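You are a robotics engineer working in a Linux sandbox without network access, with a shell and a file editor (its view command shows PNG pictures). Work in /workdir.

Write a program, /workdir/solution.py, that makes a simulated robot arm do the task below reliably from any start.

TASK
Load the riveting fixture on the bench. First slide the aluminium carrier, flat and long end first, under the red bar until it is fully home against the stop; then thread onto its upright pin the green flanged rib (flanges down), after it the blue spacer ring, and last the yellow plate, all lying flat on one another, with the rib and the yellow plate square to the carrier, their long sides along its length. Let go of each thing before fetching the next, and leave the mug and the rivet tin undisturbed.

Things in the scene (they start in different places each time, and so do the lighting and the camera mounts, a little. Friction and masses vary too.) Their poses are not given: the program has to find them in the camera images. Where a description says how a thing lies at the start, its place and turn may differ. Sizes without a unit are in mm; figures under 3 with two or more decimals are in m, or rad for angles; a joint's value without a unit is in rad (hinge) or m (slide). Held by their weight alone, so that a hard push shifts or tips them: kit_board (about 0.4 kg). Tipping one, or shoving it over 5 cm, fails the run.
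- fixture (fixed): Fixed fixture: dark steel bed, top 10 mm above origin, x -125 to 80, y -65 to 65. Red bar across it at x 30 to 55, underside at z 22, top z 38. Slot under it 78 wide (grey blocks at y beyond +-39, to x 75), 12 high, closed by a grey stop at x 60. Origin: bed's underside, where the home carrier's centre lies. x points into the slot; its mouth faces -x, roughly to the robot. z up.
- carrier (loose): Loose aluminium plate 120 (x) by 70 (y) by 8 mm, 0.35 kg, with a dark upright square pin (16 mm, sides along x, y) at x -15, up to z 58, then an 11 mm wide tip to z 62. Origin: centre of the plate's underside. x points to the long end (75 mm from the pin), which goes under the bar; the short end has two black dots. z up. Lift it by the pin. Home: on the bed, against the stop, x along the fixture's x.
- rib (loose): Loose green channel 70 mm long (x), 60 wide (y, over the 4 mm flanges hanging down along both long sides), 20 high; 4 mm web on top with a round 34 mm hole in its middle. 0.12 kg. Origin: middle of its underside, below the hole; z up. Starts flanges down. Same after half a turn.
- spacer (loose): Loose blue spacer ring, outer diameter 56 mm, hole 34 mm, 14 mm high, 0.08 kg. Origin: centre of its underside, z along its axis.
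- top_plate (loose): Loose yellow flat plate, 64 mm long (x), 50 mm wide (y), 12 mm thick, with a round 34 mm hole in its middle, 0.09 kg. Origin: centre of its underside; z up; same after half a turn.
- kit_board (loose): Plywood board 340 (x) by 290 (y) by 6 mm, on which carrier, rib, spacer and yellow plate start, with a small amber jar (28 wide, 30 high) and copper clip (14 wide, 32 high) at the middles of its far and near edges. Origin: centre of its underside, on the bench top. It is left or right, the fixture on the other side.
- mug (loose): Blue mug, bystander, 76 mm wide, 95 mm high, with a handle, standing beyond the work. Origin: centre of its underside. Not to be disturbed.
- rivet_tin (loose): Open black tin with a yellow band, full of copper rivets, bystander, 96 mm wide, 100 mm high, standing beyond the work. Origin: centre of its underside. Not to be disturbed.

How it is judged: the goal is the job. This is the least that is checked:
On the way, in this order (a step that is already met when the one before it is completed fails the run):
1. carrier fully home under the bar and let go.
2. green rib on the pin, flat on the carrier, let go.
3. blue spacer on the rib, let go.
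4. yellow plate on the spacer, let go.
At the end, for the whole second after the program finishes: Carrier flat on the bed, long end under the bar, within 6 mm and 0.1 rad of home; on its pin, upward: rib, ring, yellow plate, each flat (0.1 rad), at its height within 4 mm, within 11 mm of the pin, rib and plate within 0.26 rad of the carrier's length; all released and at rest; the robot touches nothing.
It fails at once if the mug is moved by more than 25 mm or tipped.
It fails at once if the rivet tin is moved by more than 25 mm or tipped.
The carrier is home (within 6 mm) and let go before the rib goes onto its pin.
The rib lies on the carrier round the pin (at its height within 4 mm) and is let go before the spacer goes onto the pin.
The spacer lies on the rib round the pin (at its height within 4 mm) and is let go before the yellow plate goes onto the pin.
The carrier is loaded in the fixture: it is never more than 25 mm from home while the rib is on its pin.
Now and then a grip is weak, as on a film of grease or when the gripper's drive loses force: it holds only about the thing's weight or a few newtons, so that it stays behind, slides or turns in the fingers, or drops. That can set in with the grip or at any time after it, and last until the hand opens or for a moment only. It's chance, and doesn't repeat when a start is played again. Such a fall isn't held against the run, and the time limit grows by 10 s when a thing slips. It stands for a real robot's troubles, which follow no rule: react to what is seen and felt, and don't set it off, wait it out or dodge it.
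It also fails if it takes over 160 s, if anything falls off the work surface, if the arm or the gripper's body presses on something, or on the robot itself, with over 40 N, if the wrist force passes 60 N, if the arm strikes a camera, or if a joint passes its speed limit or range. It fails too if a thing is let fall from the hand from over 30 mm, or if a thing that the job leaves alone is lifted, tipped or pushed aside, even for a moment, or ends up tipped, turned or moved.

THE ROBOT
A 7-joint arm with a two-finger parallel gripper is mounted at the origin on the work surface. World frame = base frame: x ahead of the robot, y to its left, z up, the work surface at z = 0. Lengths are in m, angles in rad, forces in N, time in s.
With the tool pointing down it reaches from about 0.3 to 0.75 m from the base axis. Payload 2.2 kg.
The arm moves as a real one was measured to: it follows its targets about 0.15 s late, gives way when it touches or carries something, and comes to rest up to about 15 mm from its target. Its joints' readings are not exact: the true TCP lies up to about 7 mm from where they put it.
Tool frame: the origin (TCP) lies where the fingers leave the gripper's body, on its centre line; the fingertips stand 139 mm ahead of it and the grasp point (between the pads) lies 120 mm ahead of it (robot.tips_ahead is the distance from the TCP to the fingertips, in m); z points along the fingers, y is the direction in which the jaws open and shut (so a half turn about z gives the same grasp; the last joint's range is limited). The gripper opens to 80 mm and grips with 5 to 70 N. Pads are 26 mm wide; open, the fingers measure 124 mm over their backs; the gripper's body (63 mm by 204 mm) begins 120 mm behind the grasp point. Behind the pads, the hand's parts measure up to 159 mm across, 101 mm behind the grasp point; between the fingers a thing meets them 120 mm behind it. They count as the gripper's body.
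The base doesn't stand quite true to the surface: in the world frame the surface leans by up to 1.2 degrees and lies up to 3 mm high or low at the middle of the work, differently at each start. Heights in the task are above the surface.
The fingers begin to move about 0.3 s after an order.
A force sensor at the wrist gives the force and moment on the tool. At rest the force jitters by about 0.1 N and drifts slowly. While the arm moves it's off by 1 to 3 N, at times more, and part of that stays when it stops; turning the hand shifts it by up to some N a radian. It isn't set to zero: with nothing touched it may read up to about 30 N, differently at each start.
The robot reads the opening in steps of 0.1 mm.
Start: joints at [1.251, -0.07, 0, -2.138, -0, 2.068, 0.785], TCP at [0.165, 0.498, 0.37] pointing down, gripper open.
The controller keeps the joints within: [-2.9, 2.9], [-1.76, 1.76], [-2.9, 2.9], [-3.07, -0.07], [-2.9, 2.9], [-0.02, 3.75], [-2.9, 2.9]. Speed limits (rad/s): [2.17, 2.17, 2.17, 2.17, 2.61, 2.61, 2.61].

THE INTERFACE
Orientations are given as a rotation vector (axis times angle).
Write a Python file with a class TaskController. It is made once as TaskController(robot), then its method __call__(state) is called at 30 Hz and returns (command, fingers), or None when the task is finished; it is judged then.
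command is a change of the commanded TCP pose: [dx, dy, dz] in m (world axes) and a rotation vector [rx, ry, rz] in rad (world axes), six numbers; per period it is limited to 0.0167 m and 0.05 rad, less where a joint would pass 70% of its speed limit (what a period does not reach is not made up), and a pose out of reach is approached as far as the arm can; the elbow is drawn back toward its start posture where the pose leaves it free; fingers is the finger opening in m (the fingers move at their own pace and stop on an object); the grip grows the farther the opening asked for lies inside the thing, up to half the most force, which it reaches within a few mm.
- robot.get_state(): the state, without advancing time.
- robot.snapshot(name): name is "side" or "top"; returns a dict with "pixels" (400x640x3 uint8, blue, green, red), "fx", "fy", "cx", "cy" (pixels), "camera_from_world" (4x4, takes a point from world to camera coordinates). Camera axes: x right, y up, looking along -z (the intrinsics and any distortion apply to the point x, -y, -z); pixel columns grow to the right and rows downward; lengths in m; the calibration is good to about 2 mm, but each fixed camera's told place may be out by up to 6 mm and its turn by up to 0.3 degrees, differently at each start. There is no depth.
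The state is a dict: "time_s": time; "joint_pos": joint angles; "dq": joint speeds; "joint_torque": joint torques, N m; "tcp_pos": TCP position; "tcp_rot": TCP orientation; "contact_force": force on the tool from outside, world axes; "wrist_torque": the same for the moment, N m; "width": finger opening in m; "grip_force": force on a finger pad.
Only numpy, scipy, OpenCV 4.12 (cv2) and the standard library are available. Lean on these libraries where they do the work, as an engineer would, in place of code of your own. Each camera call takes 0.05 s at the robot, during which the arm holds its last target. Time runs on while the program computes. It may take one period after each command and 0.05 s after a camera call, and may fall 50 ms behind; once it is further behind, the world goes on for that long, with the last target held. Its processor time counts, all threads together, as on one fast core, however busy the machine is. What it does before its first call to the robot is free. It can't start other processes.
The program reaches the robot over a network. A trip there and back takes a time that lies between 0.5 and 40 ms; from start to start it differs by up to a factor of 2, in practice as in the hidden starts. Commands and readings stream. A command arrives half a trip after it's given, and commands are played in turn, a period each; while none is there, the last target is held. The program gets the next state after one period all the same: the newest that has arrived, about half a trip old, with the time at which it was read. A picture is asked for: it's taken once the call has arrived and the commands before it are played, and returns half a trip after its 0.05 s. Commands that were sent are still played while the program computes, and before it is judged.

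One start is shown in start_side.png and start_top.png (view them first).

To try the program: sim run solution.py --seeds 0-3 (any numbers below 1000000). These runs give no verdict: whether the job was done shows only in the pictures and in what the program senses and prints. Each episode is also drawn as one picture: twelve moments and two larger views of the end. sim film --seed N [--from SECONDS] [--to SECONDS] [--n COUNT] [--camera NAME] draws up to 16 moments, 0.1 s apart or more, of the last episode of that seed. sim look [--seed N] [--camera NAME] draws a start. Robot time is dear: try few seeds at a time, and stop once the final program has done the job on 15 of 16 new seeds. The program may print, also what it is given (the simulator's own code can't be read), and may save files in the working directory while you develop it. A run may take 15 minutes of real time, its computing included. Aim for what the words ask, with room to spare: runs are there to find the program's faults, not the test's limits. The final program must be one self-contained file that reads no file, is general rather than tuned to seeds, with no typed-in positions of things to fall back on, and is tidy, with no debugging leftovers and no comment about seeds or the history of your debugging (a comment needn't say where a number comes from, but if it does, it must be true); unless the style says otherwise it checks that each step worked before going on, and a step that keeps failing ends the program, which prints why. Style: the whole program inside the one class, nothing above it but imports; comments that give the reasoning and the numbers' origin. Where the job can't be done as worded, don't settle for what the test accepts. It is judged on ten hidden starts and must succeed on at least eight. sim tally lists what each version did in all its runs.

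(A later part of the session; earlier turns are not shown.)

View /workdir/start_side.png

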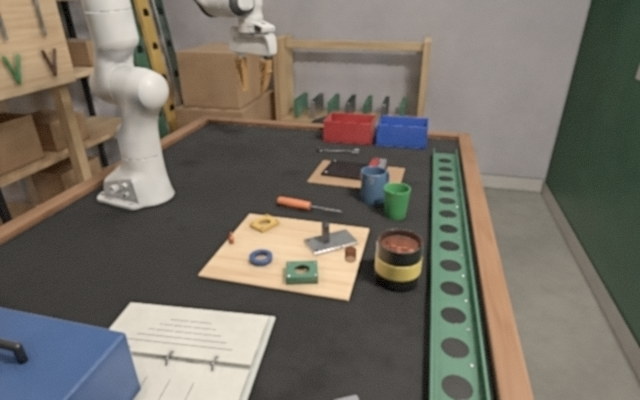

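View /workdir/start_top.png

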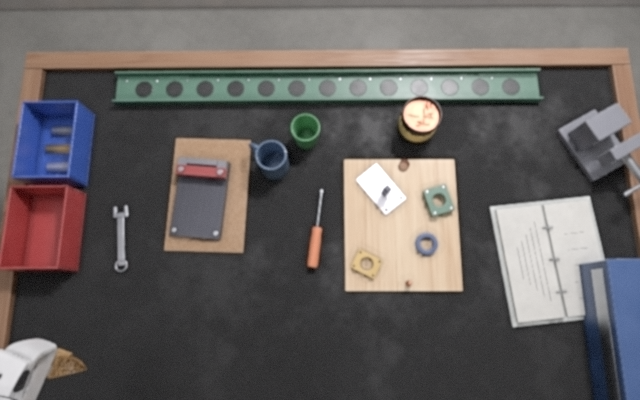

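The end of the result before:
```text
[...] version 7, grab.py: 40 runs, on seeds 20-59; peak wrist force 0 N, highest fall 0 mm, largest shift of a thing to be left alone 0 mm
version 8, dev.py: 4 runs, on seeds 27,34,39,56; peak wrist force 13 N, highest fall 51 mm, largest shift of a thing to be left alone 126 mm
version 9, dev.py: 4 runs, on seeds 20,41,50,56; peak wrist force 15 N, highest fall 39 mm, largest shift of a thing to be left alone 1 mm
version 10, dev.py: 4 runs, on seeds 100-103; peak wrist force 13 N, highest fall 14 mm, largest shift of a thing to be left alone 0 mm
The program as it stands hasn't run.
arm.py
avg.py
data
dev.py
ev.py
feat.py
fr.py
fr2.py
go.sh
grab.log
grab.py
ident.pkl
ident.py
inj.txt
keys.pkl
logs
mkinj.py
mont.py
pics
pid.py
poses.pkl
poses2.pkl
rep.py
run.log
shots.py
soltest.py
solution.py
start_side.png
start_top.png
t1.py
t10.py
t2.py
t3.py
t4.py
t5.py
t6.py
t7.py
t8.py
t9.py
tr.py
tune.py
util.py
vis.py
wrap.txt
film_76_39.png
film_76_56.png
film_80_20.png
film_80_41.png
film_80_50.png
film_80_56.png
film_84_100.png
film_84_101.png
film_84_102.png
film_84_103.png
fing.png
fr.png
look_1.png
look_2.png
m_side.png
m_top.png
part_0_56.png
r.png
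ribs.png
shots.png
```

```bash
cd /workdir && sed -n 275,580p solution.py
```

```bash
cd /workdir && ls pics | grep film; cat inj.txt | head -60
```

```text
            yield from self.move([*self.goal[:2], max(above - 0.006, landed + 0.006)], speed=0.1)
        # It must sit badly in the fingers. Back on the board it is set down, to be taken afresh.
        self.seen[name] = self.start[name]
        yield from self.carry(self.to_arm(self.start[name][:2]),
                              self.hand_yaw(self.start[name], self.start[name][2] + turn), above)
        raise self.Setback("the hole does not find the pin")

    # ------------------------------------------------------------------ checks and geometry

    def is_staged(self):
        """The carrier lies on the bed, clear of its bolts and near enough in line to be slid."""
        x, y, turn = self.relative(self.seen["carrier"], self.seen["fixture"])
        return -0.066 < x < 0.008 and abs(y) < 0.012 and abs(turn) < 0.2

    def is_home(self, gap):
        """Within `gap` of the stop (6 mm are allowed); the slot itself leaves 4 mm sideways."""
        x, y, turn = self.relative(self.seen["carrier"], self.seen["fixture"])
        return abs(x) < gap and abs(y) < 0.005 and abs(turn) < 0.08

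    def is_round_pin(self, name):
        """A hole round the pin is at most 7 mm off it; 2 mm are added for the camera."""
        return np.linalg.norm(self.seen[name][:2] - self.pin_of(self.seen["carrier"])) < 0.009

    def is_square(self, name):
        """Along the carrier within half of the 0.26 rad allowed."""
        askew = self.wrap(2 * (self.seen[name][2] - self.seen["carrier"][2])) / 2
        return name == "spacer" or abs(askew) < 0.13

    def waiting(self):
        """Poses of the parts that are still to be fetched."""
        return [self.seen[name] for name in self.THICKNESS if name not in self.stack]

    def pile_height(self):
        return sum(self.THICKNESS[name] for name in self.stack)

    def pin_of(self, carrier):
        return self.point(carrier, self.PIN_X)

    def home_pin(self):
        return self.pin_of(self.seen["fixture"])

    def point(self, pose, x):
        return pose[:2] + x * self.heading(pose[2])

    def relative(self, pose, frame):
        return (*((pose[:2] - frame[:2]) @ self.rotation(frame[2])), self.wrap(pose[2] - frame[2]))

    def to_arm(self, place):
        """Where the arm must read to be at a place that the camera sees."""
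        if not self.anchors:
            return place
        (near, offset), *rest = sorted(self.anchors.values(), key=lambda a: np.linalg.norm(a[0] - place))
        if rest:
            # The frames differ by a slight turn and scale, a complex factor given by two anchors.
            # The added (0.15 m)^2 keeps close anchors from magnifying their noise.
            span, change = complex(*(rest[0][0] - near)), complex(*(rest[0][1] - offset))
            drift = change * span.conjugate() / (abs(span) ** 2 + 0.15 ** 2) * complex(*(place - near))
            offset = offset + [drift.real, drift.imag]
        return place + offset

    @staticmethod
    def last_joint(place, yaw):
        """Angle of joint 7 with the hand pointing down; 0.785 follows from the start posture."""
        return 0.785 + np.arctan2(place[1], place[0]) - yaw

    def hand_yaw(self, place, yaw, near=None):
        """Of the half turns that give the same grasp, a near one that keeps joint 7 off its limits."""
        near = self.yaw if near is None else near
        options = [a for a in yaw + np.pi * np.arange(-4, 5) if abs(self.last_joint(place, a)) < 2.5]
        return min(options, key=lambda a: abs(a - near) + 0.7 * abs(self.last_joint(place, a)))

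    def carrier_yaws(self, carrier):
        """Hand yaws at which to take the carrier and to leave it.

        Jaws along the carrier are preferred, since their faces and not friction then bear the long
        end's overhang; jaws across it serve when joint 7 would otherwise come near its limit.
        """
        fixture = self.seen["fixture"]

        def cost(quarters, yaw, end_yaw):
            strain = max(abs(self.last_joint(carrier, yaw)), abs(self.last_joint(fixture, end_yaw)))
            return strain > 2.5, quarters % 2 == 0, strain

        options = [(q, carrier[2] + q * np.pi / 2, fixture[2] + q * np.pi / 2 + k * 2 * np.pi)
                   for q in range(-8, 9) for k in range(-2, 3)]
        return min(options, key=lambda option: cost(*option))[1:]

    @staticmethod
    def wrap(angle):
        return (angle + np.pi) % (2 * np.pi) - np.pi

    @staticmethod
    def heading(angle):
        return np.array([np.cos(angle), np.sin(angle)])

    @staticmethod
    def rotation(angle):
        return np.array([[np.cos(angle), -np.sin(angle)], [np.sin(angle), np.cos(angle)]])

    # ------------------------------------------------------------------ motions

    def look(self, *places, yaw=0.0):
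        """Draw the arm back to where it hides none of the places, and take a picture."""
        def merit(y):
            # Halfway up to the camera, the wrist covers the bench at about twice its own y.
            room = min(np.hypot(p[0] - self.PARK_X, p[1] - 1.9 * y) for p in places)
            return min(room, 0.25) - 0.1 * abs(y - self.goal[1])

        if abs(self.goal[0] - self.PARK_X) > 0.001:
            # A little higher than need be, so that the folded elbow stays off its limit.
            park = [self.PARK_X, max(np.linspace(-0.1, 0.1, 11), key=merit), self.SAFE_Z + 0.035]
            yield from self.move([*self.goal[:2], self.SAFE_Z], guard=np.inf)
            yield from self.move(park, self.hand_yaw(park, yaw))
        yield from self.wait(0.2)
        self.take_picture()

    def reach(self, place, yaw, opening, nominal, lift, floor=None):
        """Bring the open fingertips to `lift` above the floor at a place; return the floor's height.

        Unless it is known, the floor is found by touch: the arm's error and the bench's lean put
        it up to about 15 mm from its nominal height.
        """
        self.fingers = min(opening, 0.08)
        yield from self.move([*place, self.SAFE_Z], yaw)
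        # The quick descent ends above what may be in the way: by the fixture, the 72 mm high pin.
        by_fixture = np.linalg.norm(place - self.home_pin()) < 0.13
        yield from self.move([*place, 0.088 if by_fixture else nominal + 0.055])
        yield from self.settle(0.003)
        if floor is None:
            floor = yield from self.touch_down(nominal - 0.025, hurry=0.047)
        if floor is None:
            raise self.Setback("nothing was felt where a surface should be")
        yield from self.move([*place, floor + lift], speed=0.06, guard=10)
        yield from self.settle()
        return floor

    def carry(self, place, yaw, height):
        """Lift the held thing and bring it over a place, low so that a fall does little harm."""
        self.trimming[:] = 1
        yield from self.move([*self.goal[:2], height], speed=0.15)
        end = place - self.in_hand * self.heading(yaw)
        # Tin, mug or cup may stand between board and fixture, in the pictures as near as x = 0.57.
        # So a long path leaves and arrives along x, and crosses at x = 0.45 or less.
        ends = self.goal[:2], end
        far = np.linalg.norm(ends[0] - ends[1]) > 0.1
        yield from self.move([*end, height], yaw, speed=0.3,
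                             via=[[min(x, 0.38), y, height] for x, y in ends] if far else None)
        yield from self.settle()

    def move(self, end, yaw=None, speed=0.4, via=None, guard=20):
        """A smooth move, straight or bent toward two points `via`, ended by a bump of `guard` N."""
        start_yaw = self.yaw
        turn = 0 if yaw is None else yaw - start_yaw
        corners = np.array([self.goal, *via, end] if via else [self.goal, end])
        path = BPoly(corners[:, None], [0, 1])(np.linspace(0, 1, 41))
        travelled = np.r_[0, np.cumsum(np.linalg.norm(np.diff(path, axis=0), axis=1))]
        length = travelled[-1]
        # The profile peaks at 1.5 times its mean rate: at most `speed`, 1.2 rad/s and 1.5 m/s^2.
        spin = max(abs(turn), abs(self.last_joint(end, turn) - self.last_joint(self.goal, 0)))
        duration = max(1.5 * length / speed, 1.5 * spin / 1.2, np.sqrt(6 * length / 1.5))
        rest = np.mean(self.forces, axis=0)
        for u in np.linspace(0, 1, int(duration / self.DT) + 2)[1:]:
            share = u * u * (3 - 2 * u)
            self.goal = np.array([np.interp(share * length, travelled, axis) for axis in path.T])
            self.yaw = start_yaw + share * turn
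            yield from self.tick()
            if np.linalg.norm(self.force - rest) > guard:
                self.give_way()
                raise self.Setback("the hand has bumped into something")

    def settle(self, tolerance=0.0013):
        """Wait, for at most 2 s, until the hand stays at its goal on the axes being trimmed."""
        good = 0
        for _ in range(60):
            error = self.pose_error(self.goal, self.yaw) * self.trimming
            there = np.abs(error[:3]).max() < tolerance and np.abs(error[3:]).max() < 12 * tolerance
            good = good + 1 if there else 0
            if good == 3:
                return
            yield from self.tick()

    def touch_down(self, lowest, hurry=np.inf):
        """Sink until something stops the hand; return the fingertips' height there, or None.

        The hand goes faster while it is more than `hurry` above the `lowest` it may go.
        """
        rest = np.mean(self.forces, axis=0)[2]
        while self.goal[2] > lowest:
            speed = np.clip(0.025 + 3 * (self.goal[2] - lowest - hurry), 0.025, 0.05)
            self.goal = self.goal - [0, 0, speed * self.DT]
            yield from self.tick()
            # Motion alone shifts the reading by up to 3 N or so; a real contact also halts the hand.
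            if self.force[2] - rest > 4:
                height = self.tip[2]
                self.trimming[:3] = 0
                yield from self.wait(0.13)
                self.trimming[:3] = 1
                if height - self.tip[2] < 0.0015 or self.force[2] - rest > 10:
                    self.give_way([2])
                    return self.tip[2]
        yield from self.wait(0.2)
        return None

    def push(self, inward, end):
        """Slide the held carrier along `inward` until it is stopped, at `end` if all goes well."""
        rest = np.mean(self.forces, axis=0)[:2]
        # Sliding takes a few N, so 10 N is the stop; the arm needs some 18 mm of lead to give that.
        while inward @ (self.goal[:2] - end) < 0.025 and inward @ (rest - self.force[:2]) < 10:
            if inward @ (self.goal[:2] - end) > 0:
                self.trimming[:] = 0
            self.goal = self.goal + np.r_[inward, 0] * 0.025 * self.DT
            yield from self.tick()
        self.give_way()
        yield from self.wait(0.3)

    def give_way(self, axes=(0, 1, 2)):
        """Stop leaning on an obstacle: make the goal the place that has been reached."""
        self.goal = np.array([self.tip[i] if i in axes else self.goal[i] for i in range(3)])
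        self.trail.clear()

    def grip(self, width, place):
        """Close on a thing of this width whose middle is thought to be at a place."""
        self.trimming[:] = 0
        self.fingers = max(width - 0.016, 0.002)   # far enough inside it for the full 35 N
        yield from self.wait(self.FINGER_DELAY)
        yield from self.await_fingers()
        # The pads were measured to give by 2 mm on the pin and by up to 6 mm on the ring.
        if not max(width - 0.009, 0.010) < self.width < width + 0.003:
            raise self.Setback(f"the jaws closed to {1000 * self.width:.0f} mm, not {1000 * width:.0f} mm")
        if self.grip_force < 10:
            raise self.Setback(f"the grip is only {self.grip_force:.0f} N")
        self.held = self.width
        self.in_hand = self.heading(self.hand_turn) @ (place - self.tip[:2])

    def release(self, opening):
        """Open the jaws; return where that leaves the middle of what they held."""
        self.held = None
        self.trimming[:] = 0
        self.fingers = min(opening, 0.08)
        yield from self.wait(self.FINGER_DELAY)
        place = self.tip[:2] + self.in_hand * self.heading(self.hand_turn)
        yield from self.await_fingers()
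        self.trimming[:] = 1
        return place

    def await_fingers(self):
        """Wait, for at most 2 s, until the fingers have stood still for 0.17 s."""
        widths = deque(maxlen=6)
        for _ in range(60):
            widths.append(self.width)
            if len(widths) == 6 and np.ptp(widths) < 0.0003:
                return
            yield from self.tick()

    def wait(self, seconds):
        for _ in range(round(seconds / self.DT)):
            yield from self.tick()

    def tick(self):
        """Let one period pass, watching the grip: the jaws close further once a thing is gone."""
        yield
        if self.held and self.width < self.held - 0.004 and self.grip_force < 1:
            self.held = None
            raise self.Setback("it has slipped from the fingers")

    # ------------------------------------------------------------------ servo

    def sense(self, state):
        self.time, self.width = state["time_s"], state["width"]
        self.joints, self.grip_force = state["joint_pos"], state["grip_force"]
        self.force = np.array(state["contact_force"])
        self.forces.append(self.force)
        self.hand = Rotation.from_rotvec(state["tcp_rot"])
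        axes = self.hand.as_matrix()
        self.tip = state["tcp_pos"] + self.robot.tips_ahead * axes[:, 2]
        self.hand_turn = np.arctan2(axes[1, 0], axes[0, 0])
        if self.goal is None:
            self.goal, self.yaw = self.tip, self.hand_turn
            self.sent = np.array(state["tcp_pos"]), self.hand

    @staticmethod
    def pointing_down(yaw):
        return Rotation.from_euler("xz", [np.pi, yaw])

    def pose_error(self, goal, yaw):
        return np.r_[goal - self.tip, (self.pointing_down(yaw) * self.hand.inv()).as_rotvec()]

    def jacobians(self):
        """Joint speeds to the twists of the fingertip point and of the arm's flange."""
        origin, frame, origins, axes = np.zeros(3), np.eye(3), [], []
        for (offset, length, twist), angle in zip(self.LINKS, self.joints):
            origin = origin + offset * frame[:, 0]
            frame = frame @ Rotation.from_euler("XZ", [twist * np.pi / 2, angle]).as_matrix()
            origin = origin + length * frame[:, 2]
            origins.append(origin)
            axes.append(frame[:, 2])
        return [np.hstack([np.cross(axes, point - origins), axes]).T for point in (self.tip, origin)]

    def servo(self):
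        """The period's command: the goal, plus what it takes to overcome the joints' friction.

        Left alone, friction swings the fingertips some 8 mm sideways whenever the motion reverses.
        So each joint is leant on, with about its friction, the way it has to go. What error is
        left is integrated while the hand is slow. The gains were tuned on the model of the arm.
        """
        last_goal, last_yaw = self.trail[-1] if self.trail else (self.goal, self.yaw)
```

```text
film_23_4.png
film_25_0.png
film_25_1.png
film_28_0.png
film_28_1.png
film_28_2.png
film_32_1.png
film_32_2.png
film_32_3.png
film_32_4.png
film_76_27.png
film_76_34.png
film_76_39.png
film_76_56.png
film_80_20.png
film_80_41.png
film_80_50.png
film_80_56.png
film_84_100.png
film_84_101.png
film_84_102.png
film_84_103.png

Logged=TaskController
class TaskController(Logged):
    PLAN={'115140': {'rib': 0.6, 'plate': 0}, '102685': {'jam': 7, 'missspacer': (9, 0)}, '074085': {'missrib': (-10, 0), 'missplate': (0, 10)}, '077623': {'spacer': 0, 'missplate': (17, 0)}}
    drop=None; plan=None; until=-1
    def carry(s,place,yaw,h):
        if s.plan is None: s.plan=dict(s.PLAN['%06d'%int(abs(s.shots[0][1]['camera_from_world'][2,3])*1e6%1e6)])
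        n='carrier' if s.tail is None else list(s.THICKNESS)[len(s.stack)]
        if n in s.plan: s.drop=(np.array(place),s.plan.pop(n),np.linalg.norm(s.goal[:2]-place))
        if 'miss'+n in s.plan: place=place+s.rotation(yaw)@s.plan.pop('miss'+n)/1000
        yield from super().carry(place,yaw,h)
    def slide_home(s):
        if 'jam' in s.plan:
            a,b=s.anchors['fixture']; s.anchors['fixture']=a,b+s.rotation(s.seen['fixture'][2])@[0,s.plan.pop('jam')/1000]
        yield from super().slide_home()
    def __call__(s,st):
        out=super().__call__(st)
        if s.drop and np.linalg.norm(s.goal[:2]-s.drop[0])<s.drop[1]*s.drop[2]+.004:
            s.drop=None; s.until=s.time+.2; s.w=s.width+.008; s.note('INJECT',s.tip*1e3)
        if out is not None and s.time<s.until: return out[0],s.w
        return out
```

```bash
cd /workdir && python3 -c "
import cv2, numpy as np
ims=[cv2.imread(f'pics/film_76_{s}.png') for s in (27,34,39,56)]
print([i.shape for i in ims])
"; sim tally --help 2>&1 | head; grep -n -i "shift\|fall" run.log | head
```

View /workdir/pics/film_76_56.png

```text
[(1125, 1200, 3), (1125, 1200, 3), (1125, 1200, 3), (1125, 1200, 3)]
usage: sim tally [-h] [program]

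positional arguments:
  program

options:
  -h, --help  show this help message and exit
```

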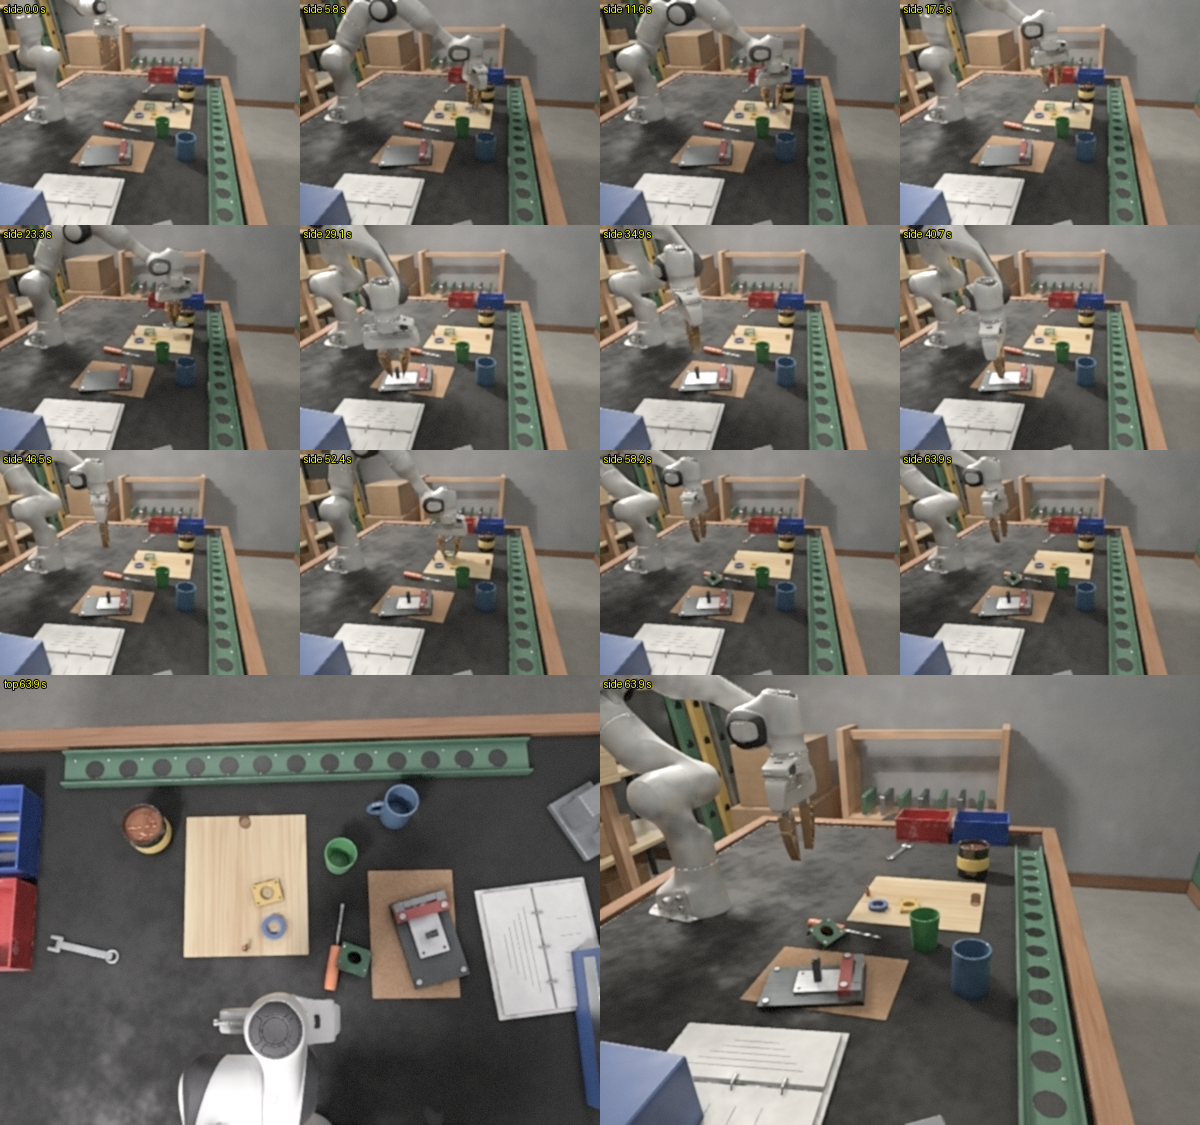

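```bash
cd /workdir && ls data | head -8; ls logs; cat wrap.txt; cat shots.py
```

View /workdir/pics/film_76_27.png

View /workdir/pics/film_76_34.png

View /workdir/pics/film_76_39.png

```text
s0.pkl
s1.pkl
s10.pkl
s11.pkl
s12.pkl
s13.pkl
s14.pkl
s15.pkl
s0.pkl
s1.pkl
s100.pkl
s101.pkl
s102.pkl
s103.pkl
s2.pkl
s20.pkl
s27.pkl
s3.pkl
s34.pkl
s39.pkl
s4.pkl
s41.pkl
s50.pkl
s56.pkl


import pickle
Base = TaskController
class TaskController(Base):
    def __init__(s, r):
        super().__init__(r); s.log=[]; s.shots=[]; s.ev=[]; s.qmax=0
    def note(s,*a):
        s.ev.append('%.1f '%s.time+' '.join(str(np.round(x,1)) if isinstance(x,(np.ndarray,float)) else str(x) for x in a))
    def __call__(s, st):
        try: out=super().__call__(st)
        except Exception:
            s.dump(); raise
        s.log.append(np.r_[s.time,s.goal,s.yaw,s.tip,s.pose_error(s.goal,s.yaw)[3:],s.force,s.width,st['grip_force'],s.fingers,s.trim,st['joint_pos'],s.held or 0,st['wrist_torque']])
        if out is None: s.dump()
        return out
    def dump(s):
        k='%06d'%int(abs(s.shots[0][1]['camera_from_world'][2,3])*1e6%1e6)
        pickle.dump((np.array(s.log),s.shots,s.ev),open('logs/k%s.pkl'%k,'wb')); print('KEY',k)
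    def take_picture(s):
        super().take_picture(); s.shots.append((s.time,s.shot,dict(s.seen),list(s.stack)))
    def match(s,*a):
        r=super().match(*a); s.sc=r[0],a[2][0]; return r
    def locate(s,n):
        p=super().locate(n)
        s.note('seen',n,p*[1e3,1e3,57.3],'rel',np.array(s.relative(p,s.seen['fixture']))*[1e3,1e3,57.3],'score %.2f %.2f'%s.sc,'anch',*[a[1]*1e3 for a in s.anchors.values()]); return p
    def follow_carrier(s):
        q=super().follow_carrier(); s.note('follow',np.array(s.relative(q,s.seen['fixture']))*[1e3,1e3,57.3],getattr(s,'dbg','')); return q
    def touch_down(s,lowest,**k):
        z=yield from super().touch_down(lowest,**k); s.note('touch',z and z*1e3,'above lowest',z and (z-lowest)*1e3,'err',(s.tip-s.goal)*1e3); return z
    def grip(s,w,p):
        yield from super().grip(w,p); s.note('grip',s.width*1e3,'err',(s.tip-s.goal)*1e3)
    def push(s,i,e):
        yield from super().push(i,e); s.note('pushed',float(i@(s.tip[:2]-e)*1e3))
    def settle(s,*a):
        t=s.time; yield from super().settle(*a)
        if s.time-t>1.2: s.note('slow settle',s.time-t,s.pose_error(s.goal,s.yaw)*1e3)
    def release(s,o):
        h=s.held; p=yield from super().release(o)
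        if h and s.tail: s.note('left',(p-s.to_arm(s.pin_of(s.seen['carrier'])))@s.rotation(s.seen['fixture'][2])*1e3)
        return p
from util import *; import sys
rows=[]
for s in sys.argv[1:]:
    L,S,E=pickle.load(open(f'logs/s{s}.pkl','rb')); f=S[-1][2]['fixture']; T=[]
    for t,sh,_,_ in (S[2:8] if len(S)<=8 else S[-6:]):
        u,v=np.meshgrid(np.linspace(-.14,.09,322),np.linspace(.09,-.09,252)); c,sn=np.cos(f[2]),np.sin(f[2])
        uv=proj(sh,np.stack([f[0]+c*u-sn*v,f[1]+sn*u+c*v,0*u+.018],-1)).astype(np.float32)
        im=cv2.remap(sh['pixels'],uv[...,0],uv[...,1],cv2.INTER_CUBIC); cv2.putText(im,f'{s}: {t:.0f}s',(4,18),0,.6,(0,255,255),2); T.append(im)
    T+=[T[0]*0]*(6-len(T)); rows.append(np.hstack(T))
cv2.imwrite('pics/shots.png',np.vstack(rows))
```

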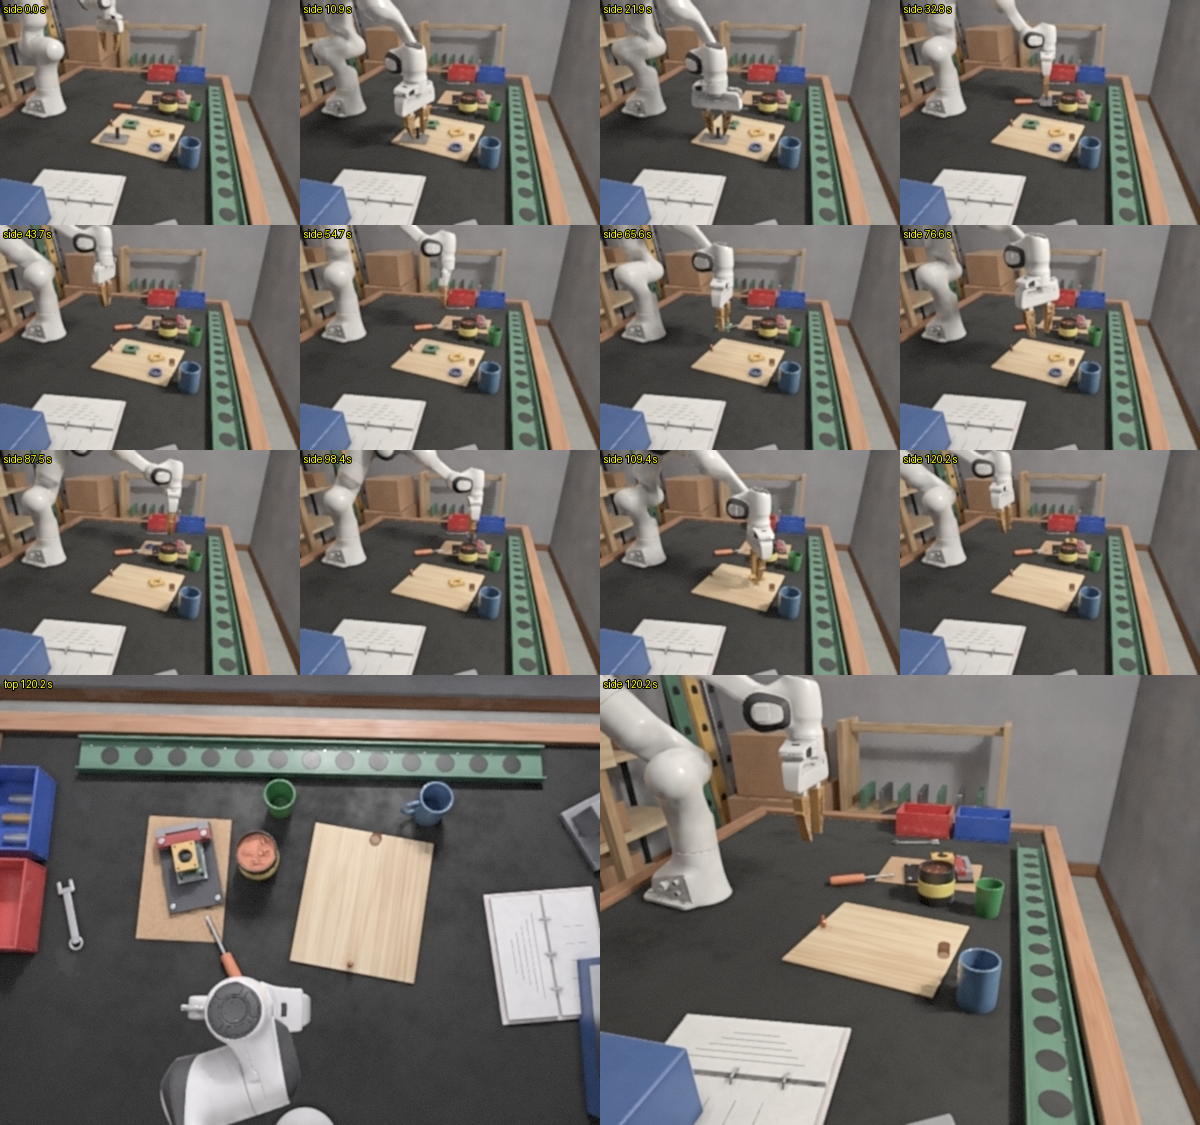

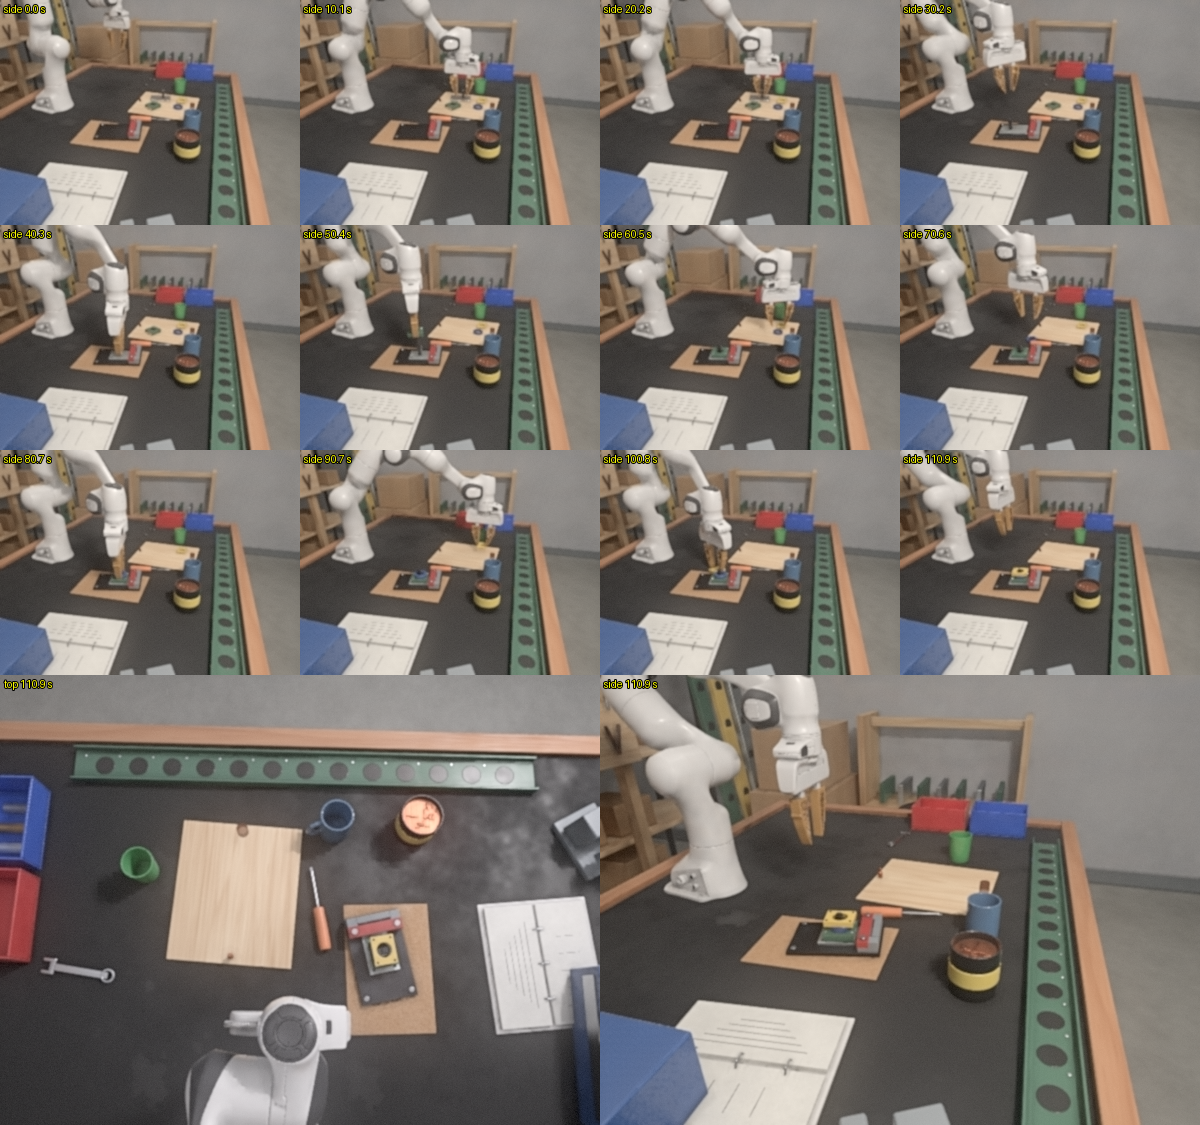

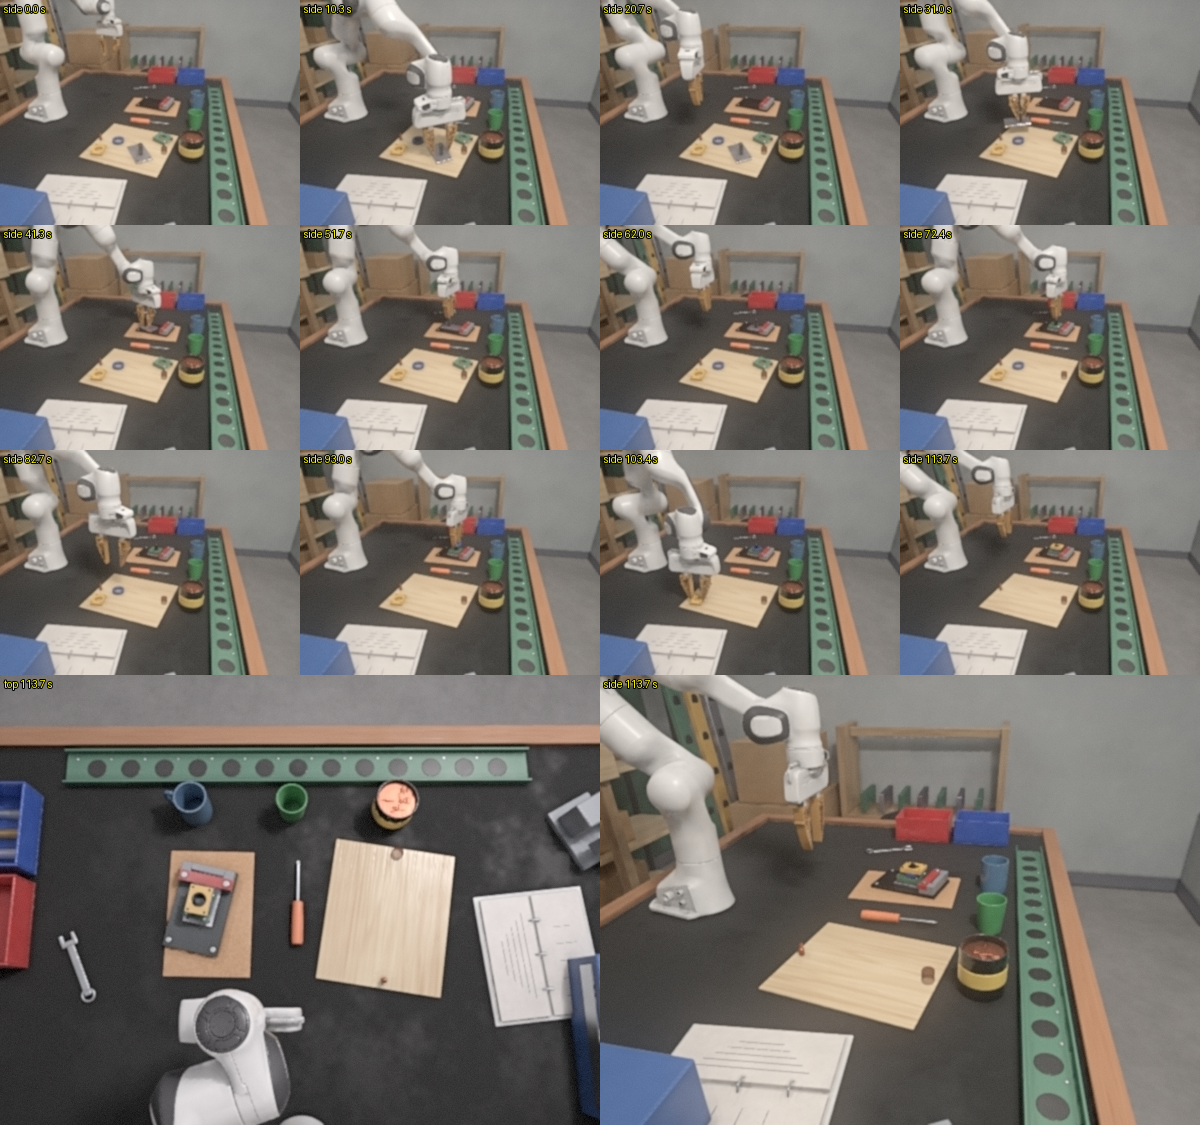

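```bash
cd /workdir && python3 - <<'E'
import pickle,cv2,numpy as np
L,S,Ev=pickle.load(open('logs/s27.pkl','rb'))
print('\n'.join(Ev[:40]))
T=[]
for t,sh,_,_ in S[:6]:
    im=sh['pixels'][60:400,100:500].copy(); cv2.putText(im,f'{t:.0f}s',(4,18),0,.6,(0,255,255),2); T.append(im)
cv2.imwrite('pics/r.png',np.vstack([np.hstack(T[:3]),np.hstack(T[3:6])]))
E
```

View /workdir/pics/r.png

```text
0.0 seen fixture [636.6 288.9  12.9] rel [0. 0. 0.] score 0.68 0.22 anch
0.0 seen carrier [ 443.  -205.5  183.4] rel [-299.1 -438.7  170.5] score 0.89 0.22 anch
0.0 seen rib [480.  -81.5  -0.8] rel [-235.3 -326.1  -13.7] score 0.88 0.22 anch
0.0 seen spacer [ 632.  -235.4    2.4] rel [-121.5 -510.   -10.5] score 0.88 0.22 anch
0.0 seen plate [ 610.4 -119.8   31.9] rel [-116.8 -392.5   19. ] score 0.79 0.22 anch
0.0 seen carrier [ 443.1 -205.6  183.4] rel [-299.1 -438.8  170.5] score 0.89 0.03 anch
7.1 touch 13.8 above lowest 24.8 err [0.1 0.1 0. ]
9.0 grip 13.9 err [-0.6 -0.   0.1]
13.6 grip 14.0 err [ 1.1  1.6 -0.2]
16.6 seen carrier [ 445.4 -204.3  183.2] rel [-296.5 -438.   170.3] score 0.88 0.03 anch
16.6 seen carrier [ 445.3 -204.2  183.2] rel [-296.6 -438.   170.3] score 0.88 0.03 anch [-1.1 -1.1]
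21.0 touch 14.1 above lowest 25.1 err [0.2 0.  0. ]
22.5 grip 14.0 err [0.7 0.3 1. ]
24.9 INJECT [408.7 -14.8  75.8]
30.0 seen carrier [488.2 214.1 -78.2] rel [-161.3  -39.8  -91.2] score 0.87 0.22 anch [-1.1 -1.1]
34.0 touch 22.3 above lowest 33.3 err [ 0.3 -0.1  0. ]
35.5 grip 14.5 err [-0.1  1.1  0.5]
40.2 touch 40.7 above lowest 34.2 err [1.4 0.  0. ]
43.7 seen carrier [590.6 281.4  13.3] rel [-46.6   2.9   0.4] score 0.82 0.03 anch [-1.1 -1.1]
47.8 touch 28.6 above lowest 35.6 err [0.2 0.2 0. ]
49.1 grip 13.7 err [0.4 0.7 0.1]
52.3 pushed -0.5
55.4 seen carrier [637.4 286.3  13.1] rel [ 0.2 -2.8  0.2] score 0.72 0.03 anch [-1.1 -1.1] [ 0.1 -3.2]
55.4 seen rib [480.9 -81.6  -1. ] rel [-234.5 -326.4  -13.9] score 0.88 0.03 anch [-1.1 -1.1] [-0.6 -1. ]
55.4 follow [ 0.2 -2.8  0.2] (0.9999993443489075, 0.0, 0.0)
62.8 touch 7.1 above lowest 26.1 err [ 0.2 -0.4  0. ]
63.9 grip 57.3 err [ 0.9 -0.2 -0.3]
68.8 slow settle 1.5 [-0.2  0.3 -0.1  5.9 -1.9  0.3]
71.8 touch 31.5 above lowest 6.6 err [ 0.7 -0.8  0. ]
74.9 seen rib [624.2 281.8  12.6] rel [-13.7  -4.2  -0.3] score 0.79 0.03 anch [-1.1 -1.1] [-0.6 -1. ]
74.9 seen spacer [ 631.8 -235.5  -15.6] rel [-121.8 -510.1  -28.5] score 0.87 0.03 anch [-1.1 -1.1] [-0.6 -1. ]
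74.9 follow [ 0.2 -2.8  0.2] (0.8430615067481995, 0.001, -0.001)
80.2 touch 8.3 above lowest 27.3 err [0.6 0.5 0. ]
81.3 grip 50.3 err [ 1.  -1.3 -1.1]
85.0 INJECT [501.3 234.  103.4]
88.8 seen spacer [490.3 284.9  -1.2] rel [-143.5   28.7  -14.1] score 0.78 0.22 anch [-1.1 -1.1] [-0.6 -1. ]
88.8 follow [ 1.2 -3.8  1.1] (0.7886755466461182, 0.001, -0.002)
92.7 touch 9.5 above lowest 28.5 err [-1.5 -0.6  0. ]
93.9 grip 50.4 err [-0.8 -0.7 -1.1]
97.7 slow settle 1.6 [ 0.1 -1.1  0.1 -0.8 -0.9 -1.2]
```

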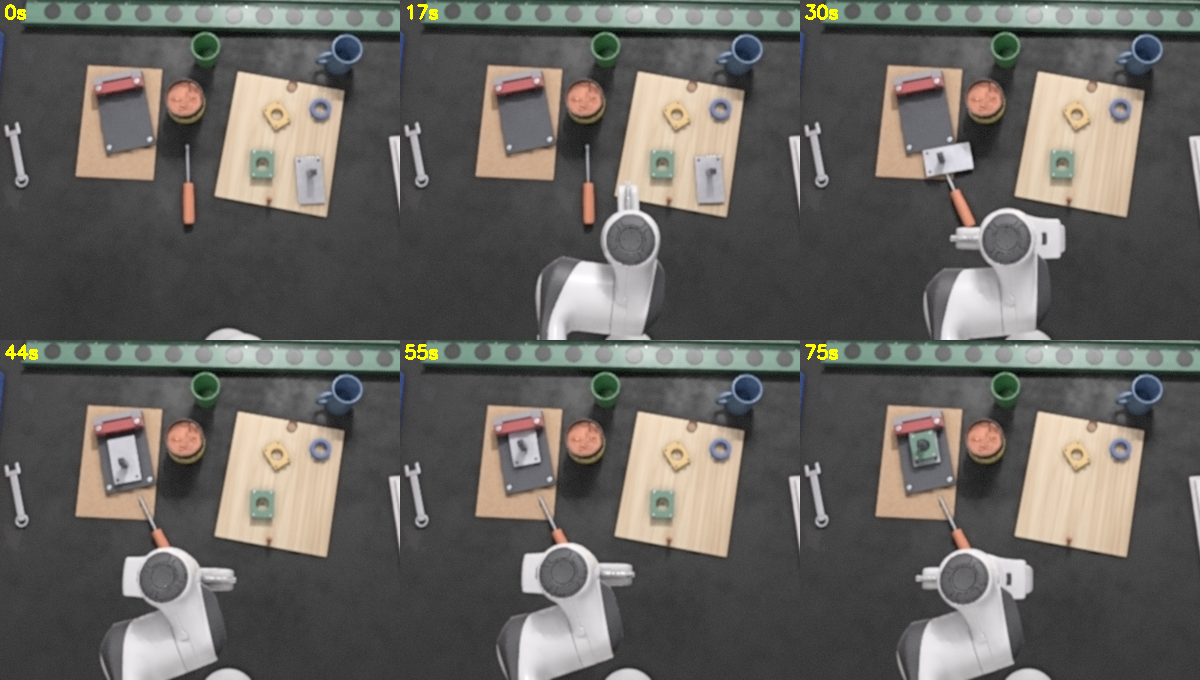

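```bash
cd /workdir && sed -i 's/"""The carrier lies on the bed, clear of its bolts and near enough in line to be slid."""/"""The carrier lies on the bed, near enough in line with the slot to be slid."""/' solution.py && grep -n "near enough" solution.py && time sim run solution.py --seeds 200-203
```

```text
285:        """The carrier lies on the bed, near enough in line with the slot to be slid."""
seed 200: ran (112.12 s, 1.43 s of it while the program computed)
  peaks (forces smoothed over 0.04 s; joint_speed as a share of its limit): {'wrist_N': 15.54, 'joint_speed': 0.64}
  printed:
    41.6 s, loading the carrier: the carrier is not home
    The fixture is loaded.
seed 201: ran (94.65 s, 1.48 s of it while the program computed)
  peaks (forces smoothed over 0.04 s; joint_speed as a share of its limit): {'wrist_N': 12.67, 'joint_speed': 0.6}
  printed:
    The fixture is loaded.
seed 202: ran (98.63 s, 1.51 s of it while the program computed)
  peaks (forces smoothed over 0.04 s; joint_speed as a share of its limit): {'wrist_N': 12.34, 'joint_speed': 0.61}
  printed:
    57.8 s, threading the rib: it has shifted in the fingers, so its height must be checked
    The fixture is loaded.
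seed 203: ran (93.96 s, 1.36 s of it while the program computed)
  peaks (forces smoothed over 0.04 s; joint_speed as a share of its limit): {'wrist_N': 12.6, 'joint_speed': 0.61}
  printed:
    The fixture is loaded.
seed 200 drawn, picture: /workdir/pics/film_88_200.png
seed 201 drawn, picture: /workdir/pics/film_88_201.png
seed 202 drawn, picture: /workdir/pics/film_88_202.png
seed 203 drawn, picture: /workdir/pics/film_88_203.png
4 run

real	3m11.869s
user	0m0.048s
sys	0m0.009s
```

View /workdir/pics/film_88_200.png

View /workdir/pics/film_88_202.png

```bash
cd /workdir && cat > ends.py <<'E'
import sys,glob,cv2,numpy as np
rows=[]
for s in sys.argv[1:]:
    f=sorted(glob.glob(f'pics/film_*_{s}.png'))[-1]
    im=cv2.imread(f)[675:]
    cv2.putText(im,s,(4,40),0,.8,(0,255,255),2); rows.append(im)
cv2.imwrite('pics/ends.png',np.vstack(rows))
E
python3 ends.py 201 203; sim tally | tail -2
```

View /workdir/pics/ends.png

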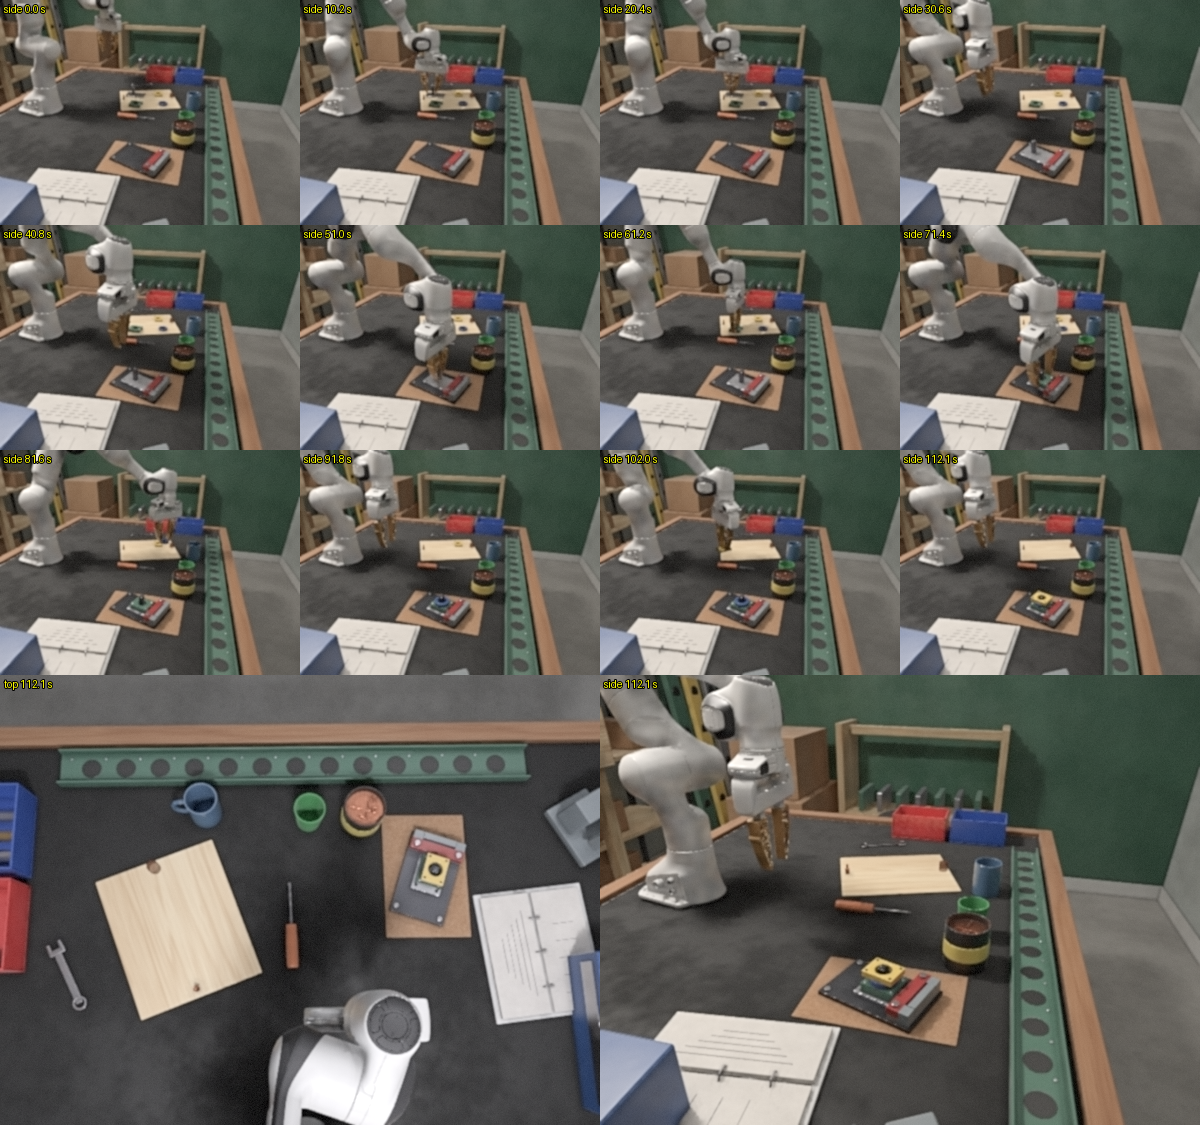

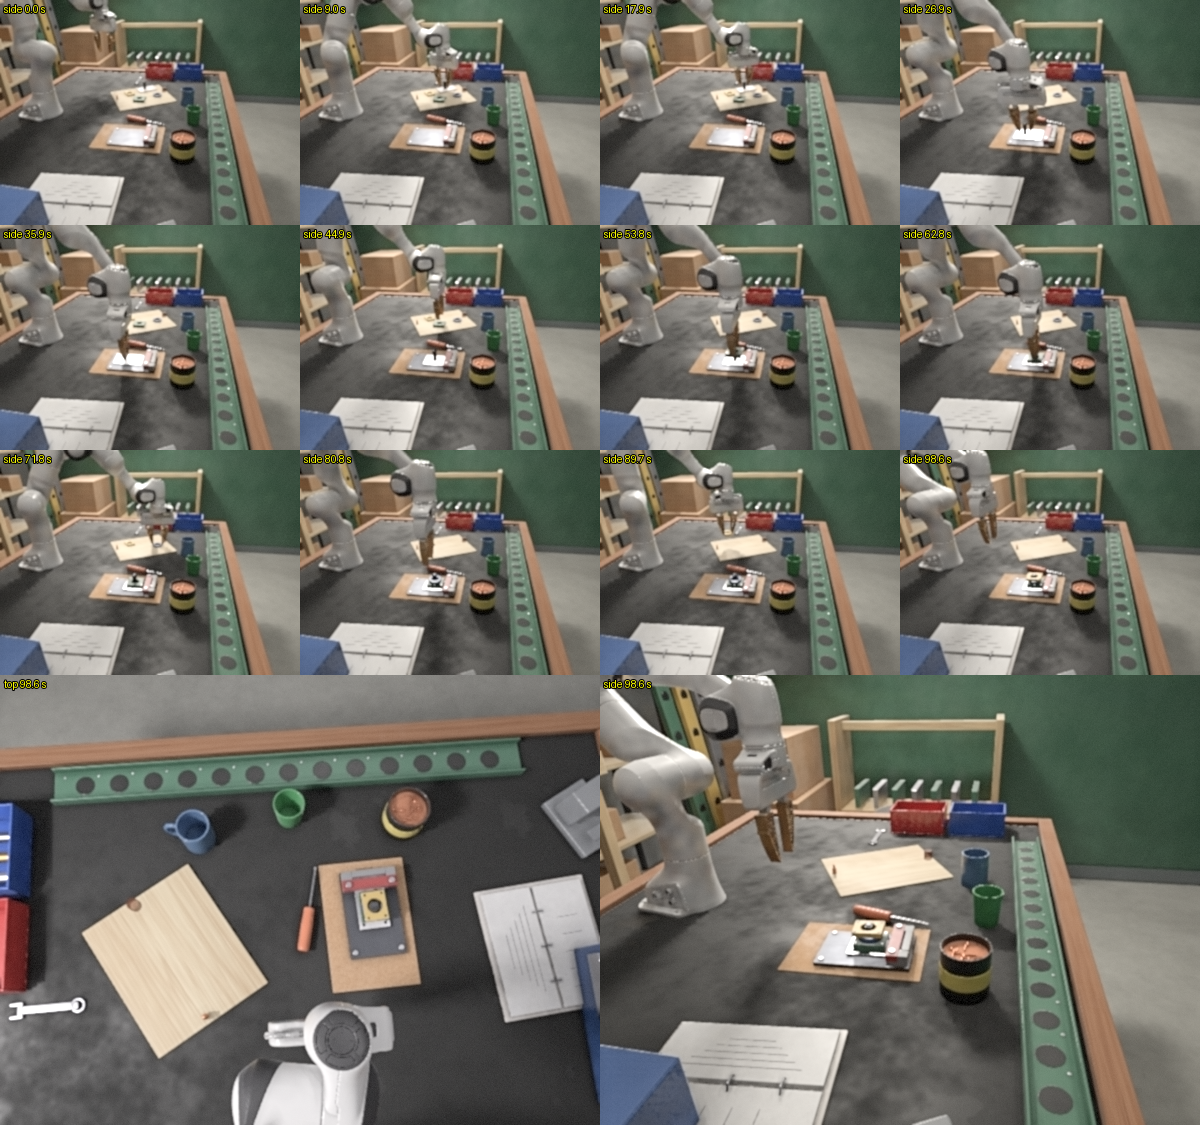

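```text
version 10, dev.py: 4 runs, on seeds 100-103; peak wrist force 13 N, highest fall 14 mm, largest shift of a thing to be left alone 0 mm
version 11, solution.py as it stands: 4 runs, on seeds 200-203; peak wrist force 16 N, highest fall 0 mm, largest shift of a thing to be left alone 0 mm
```

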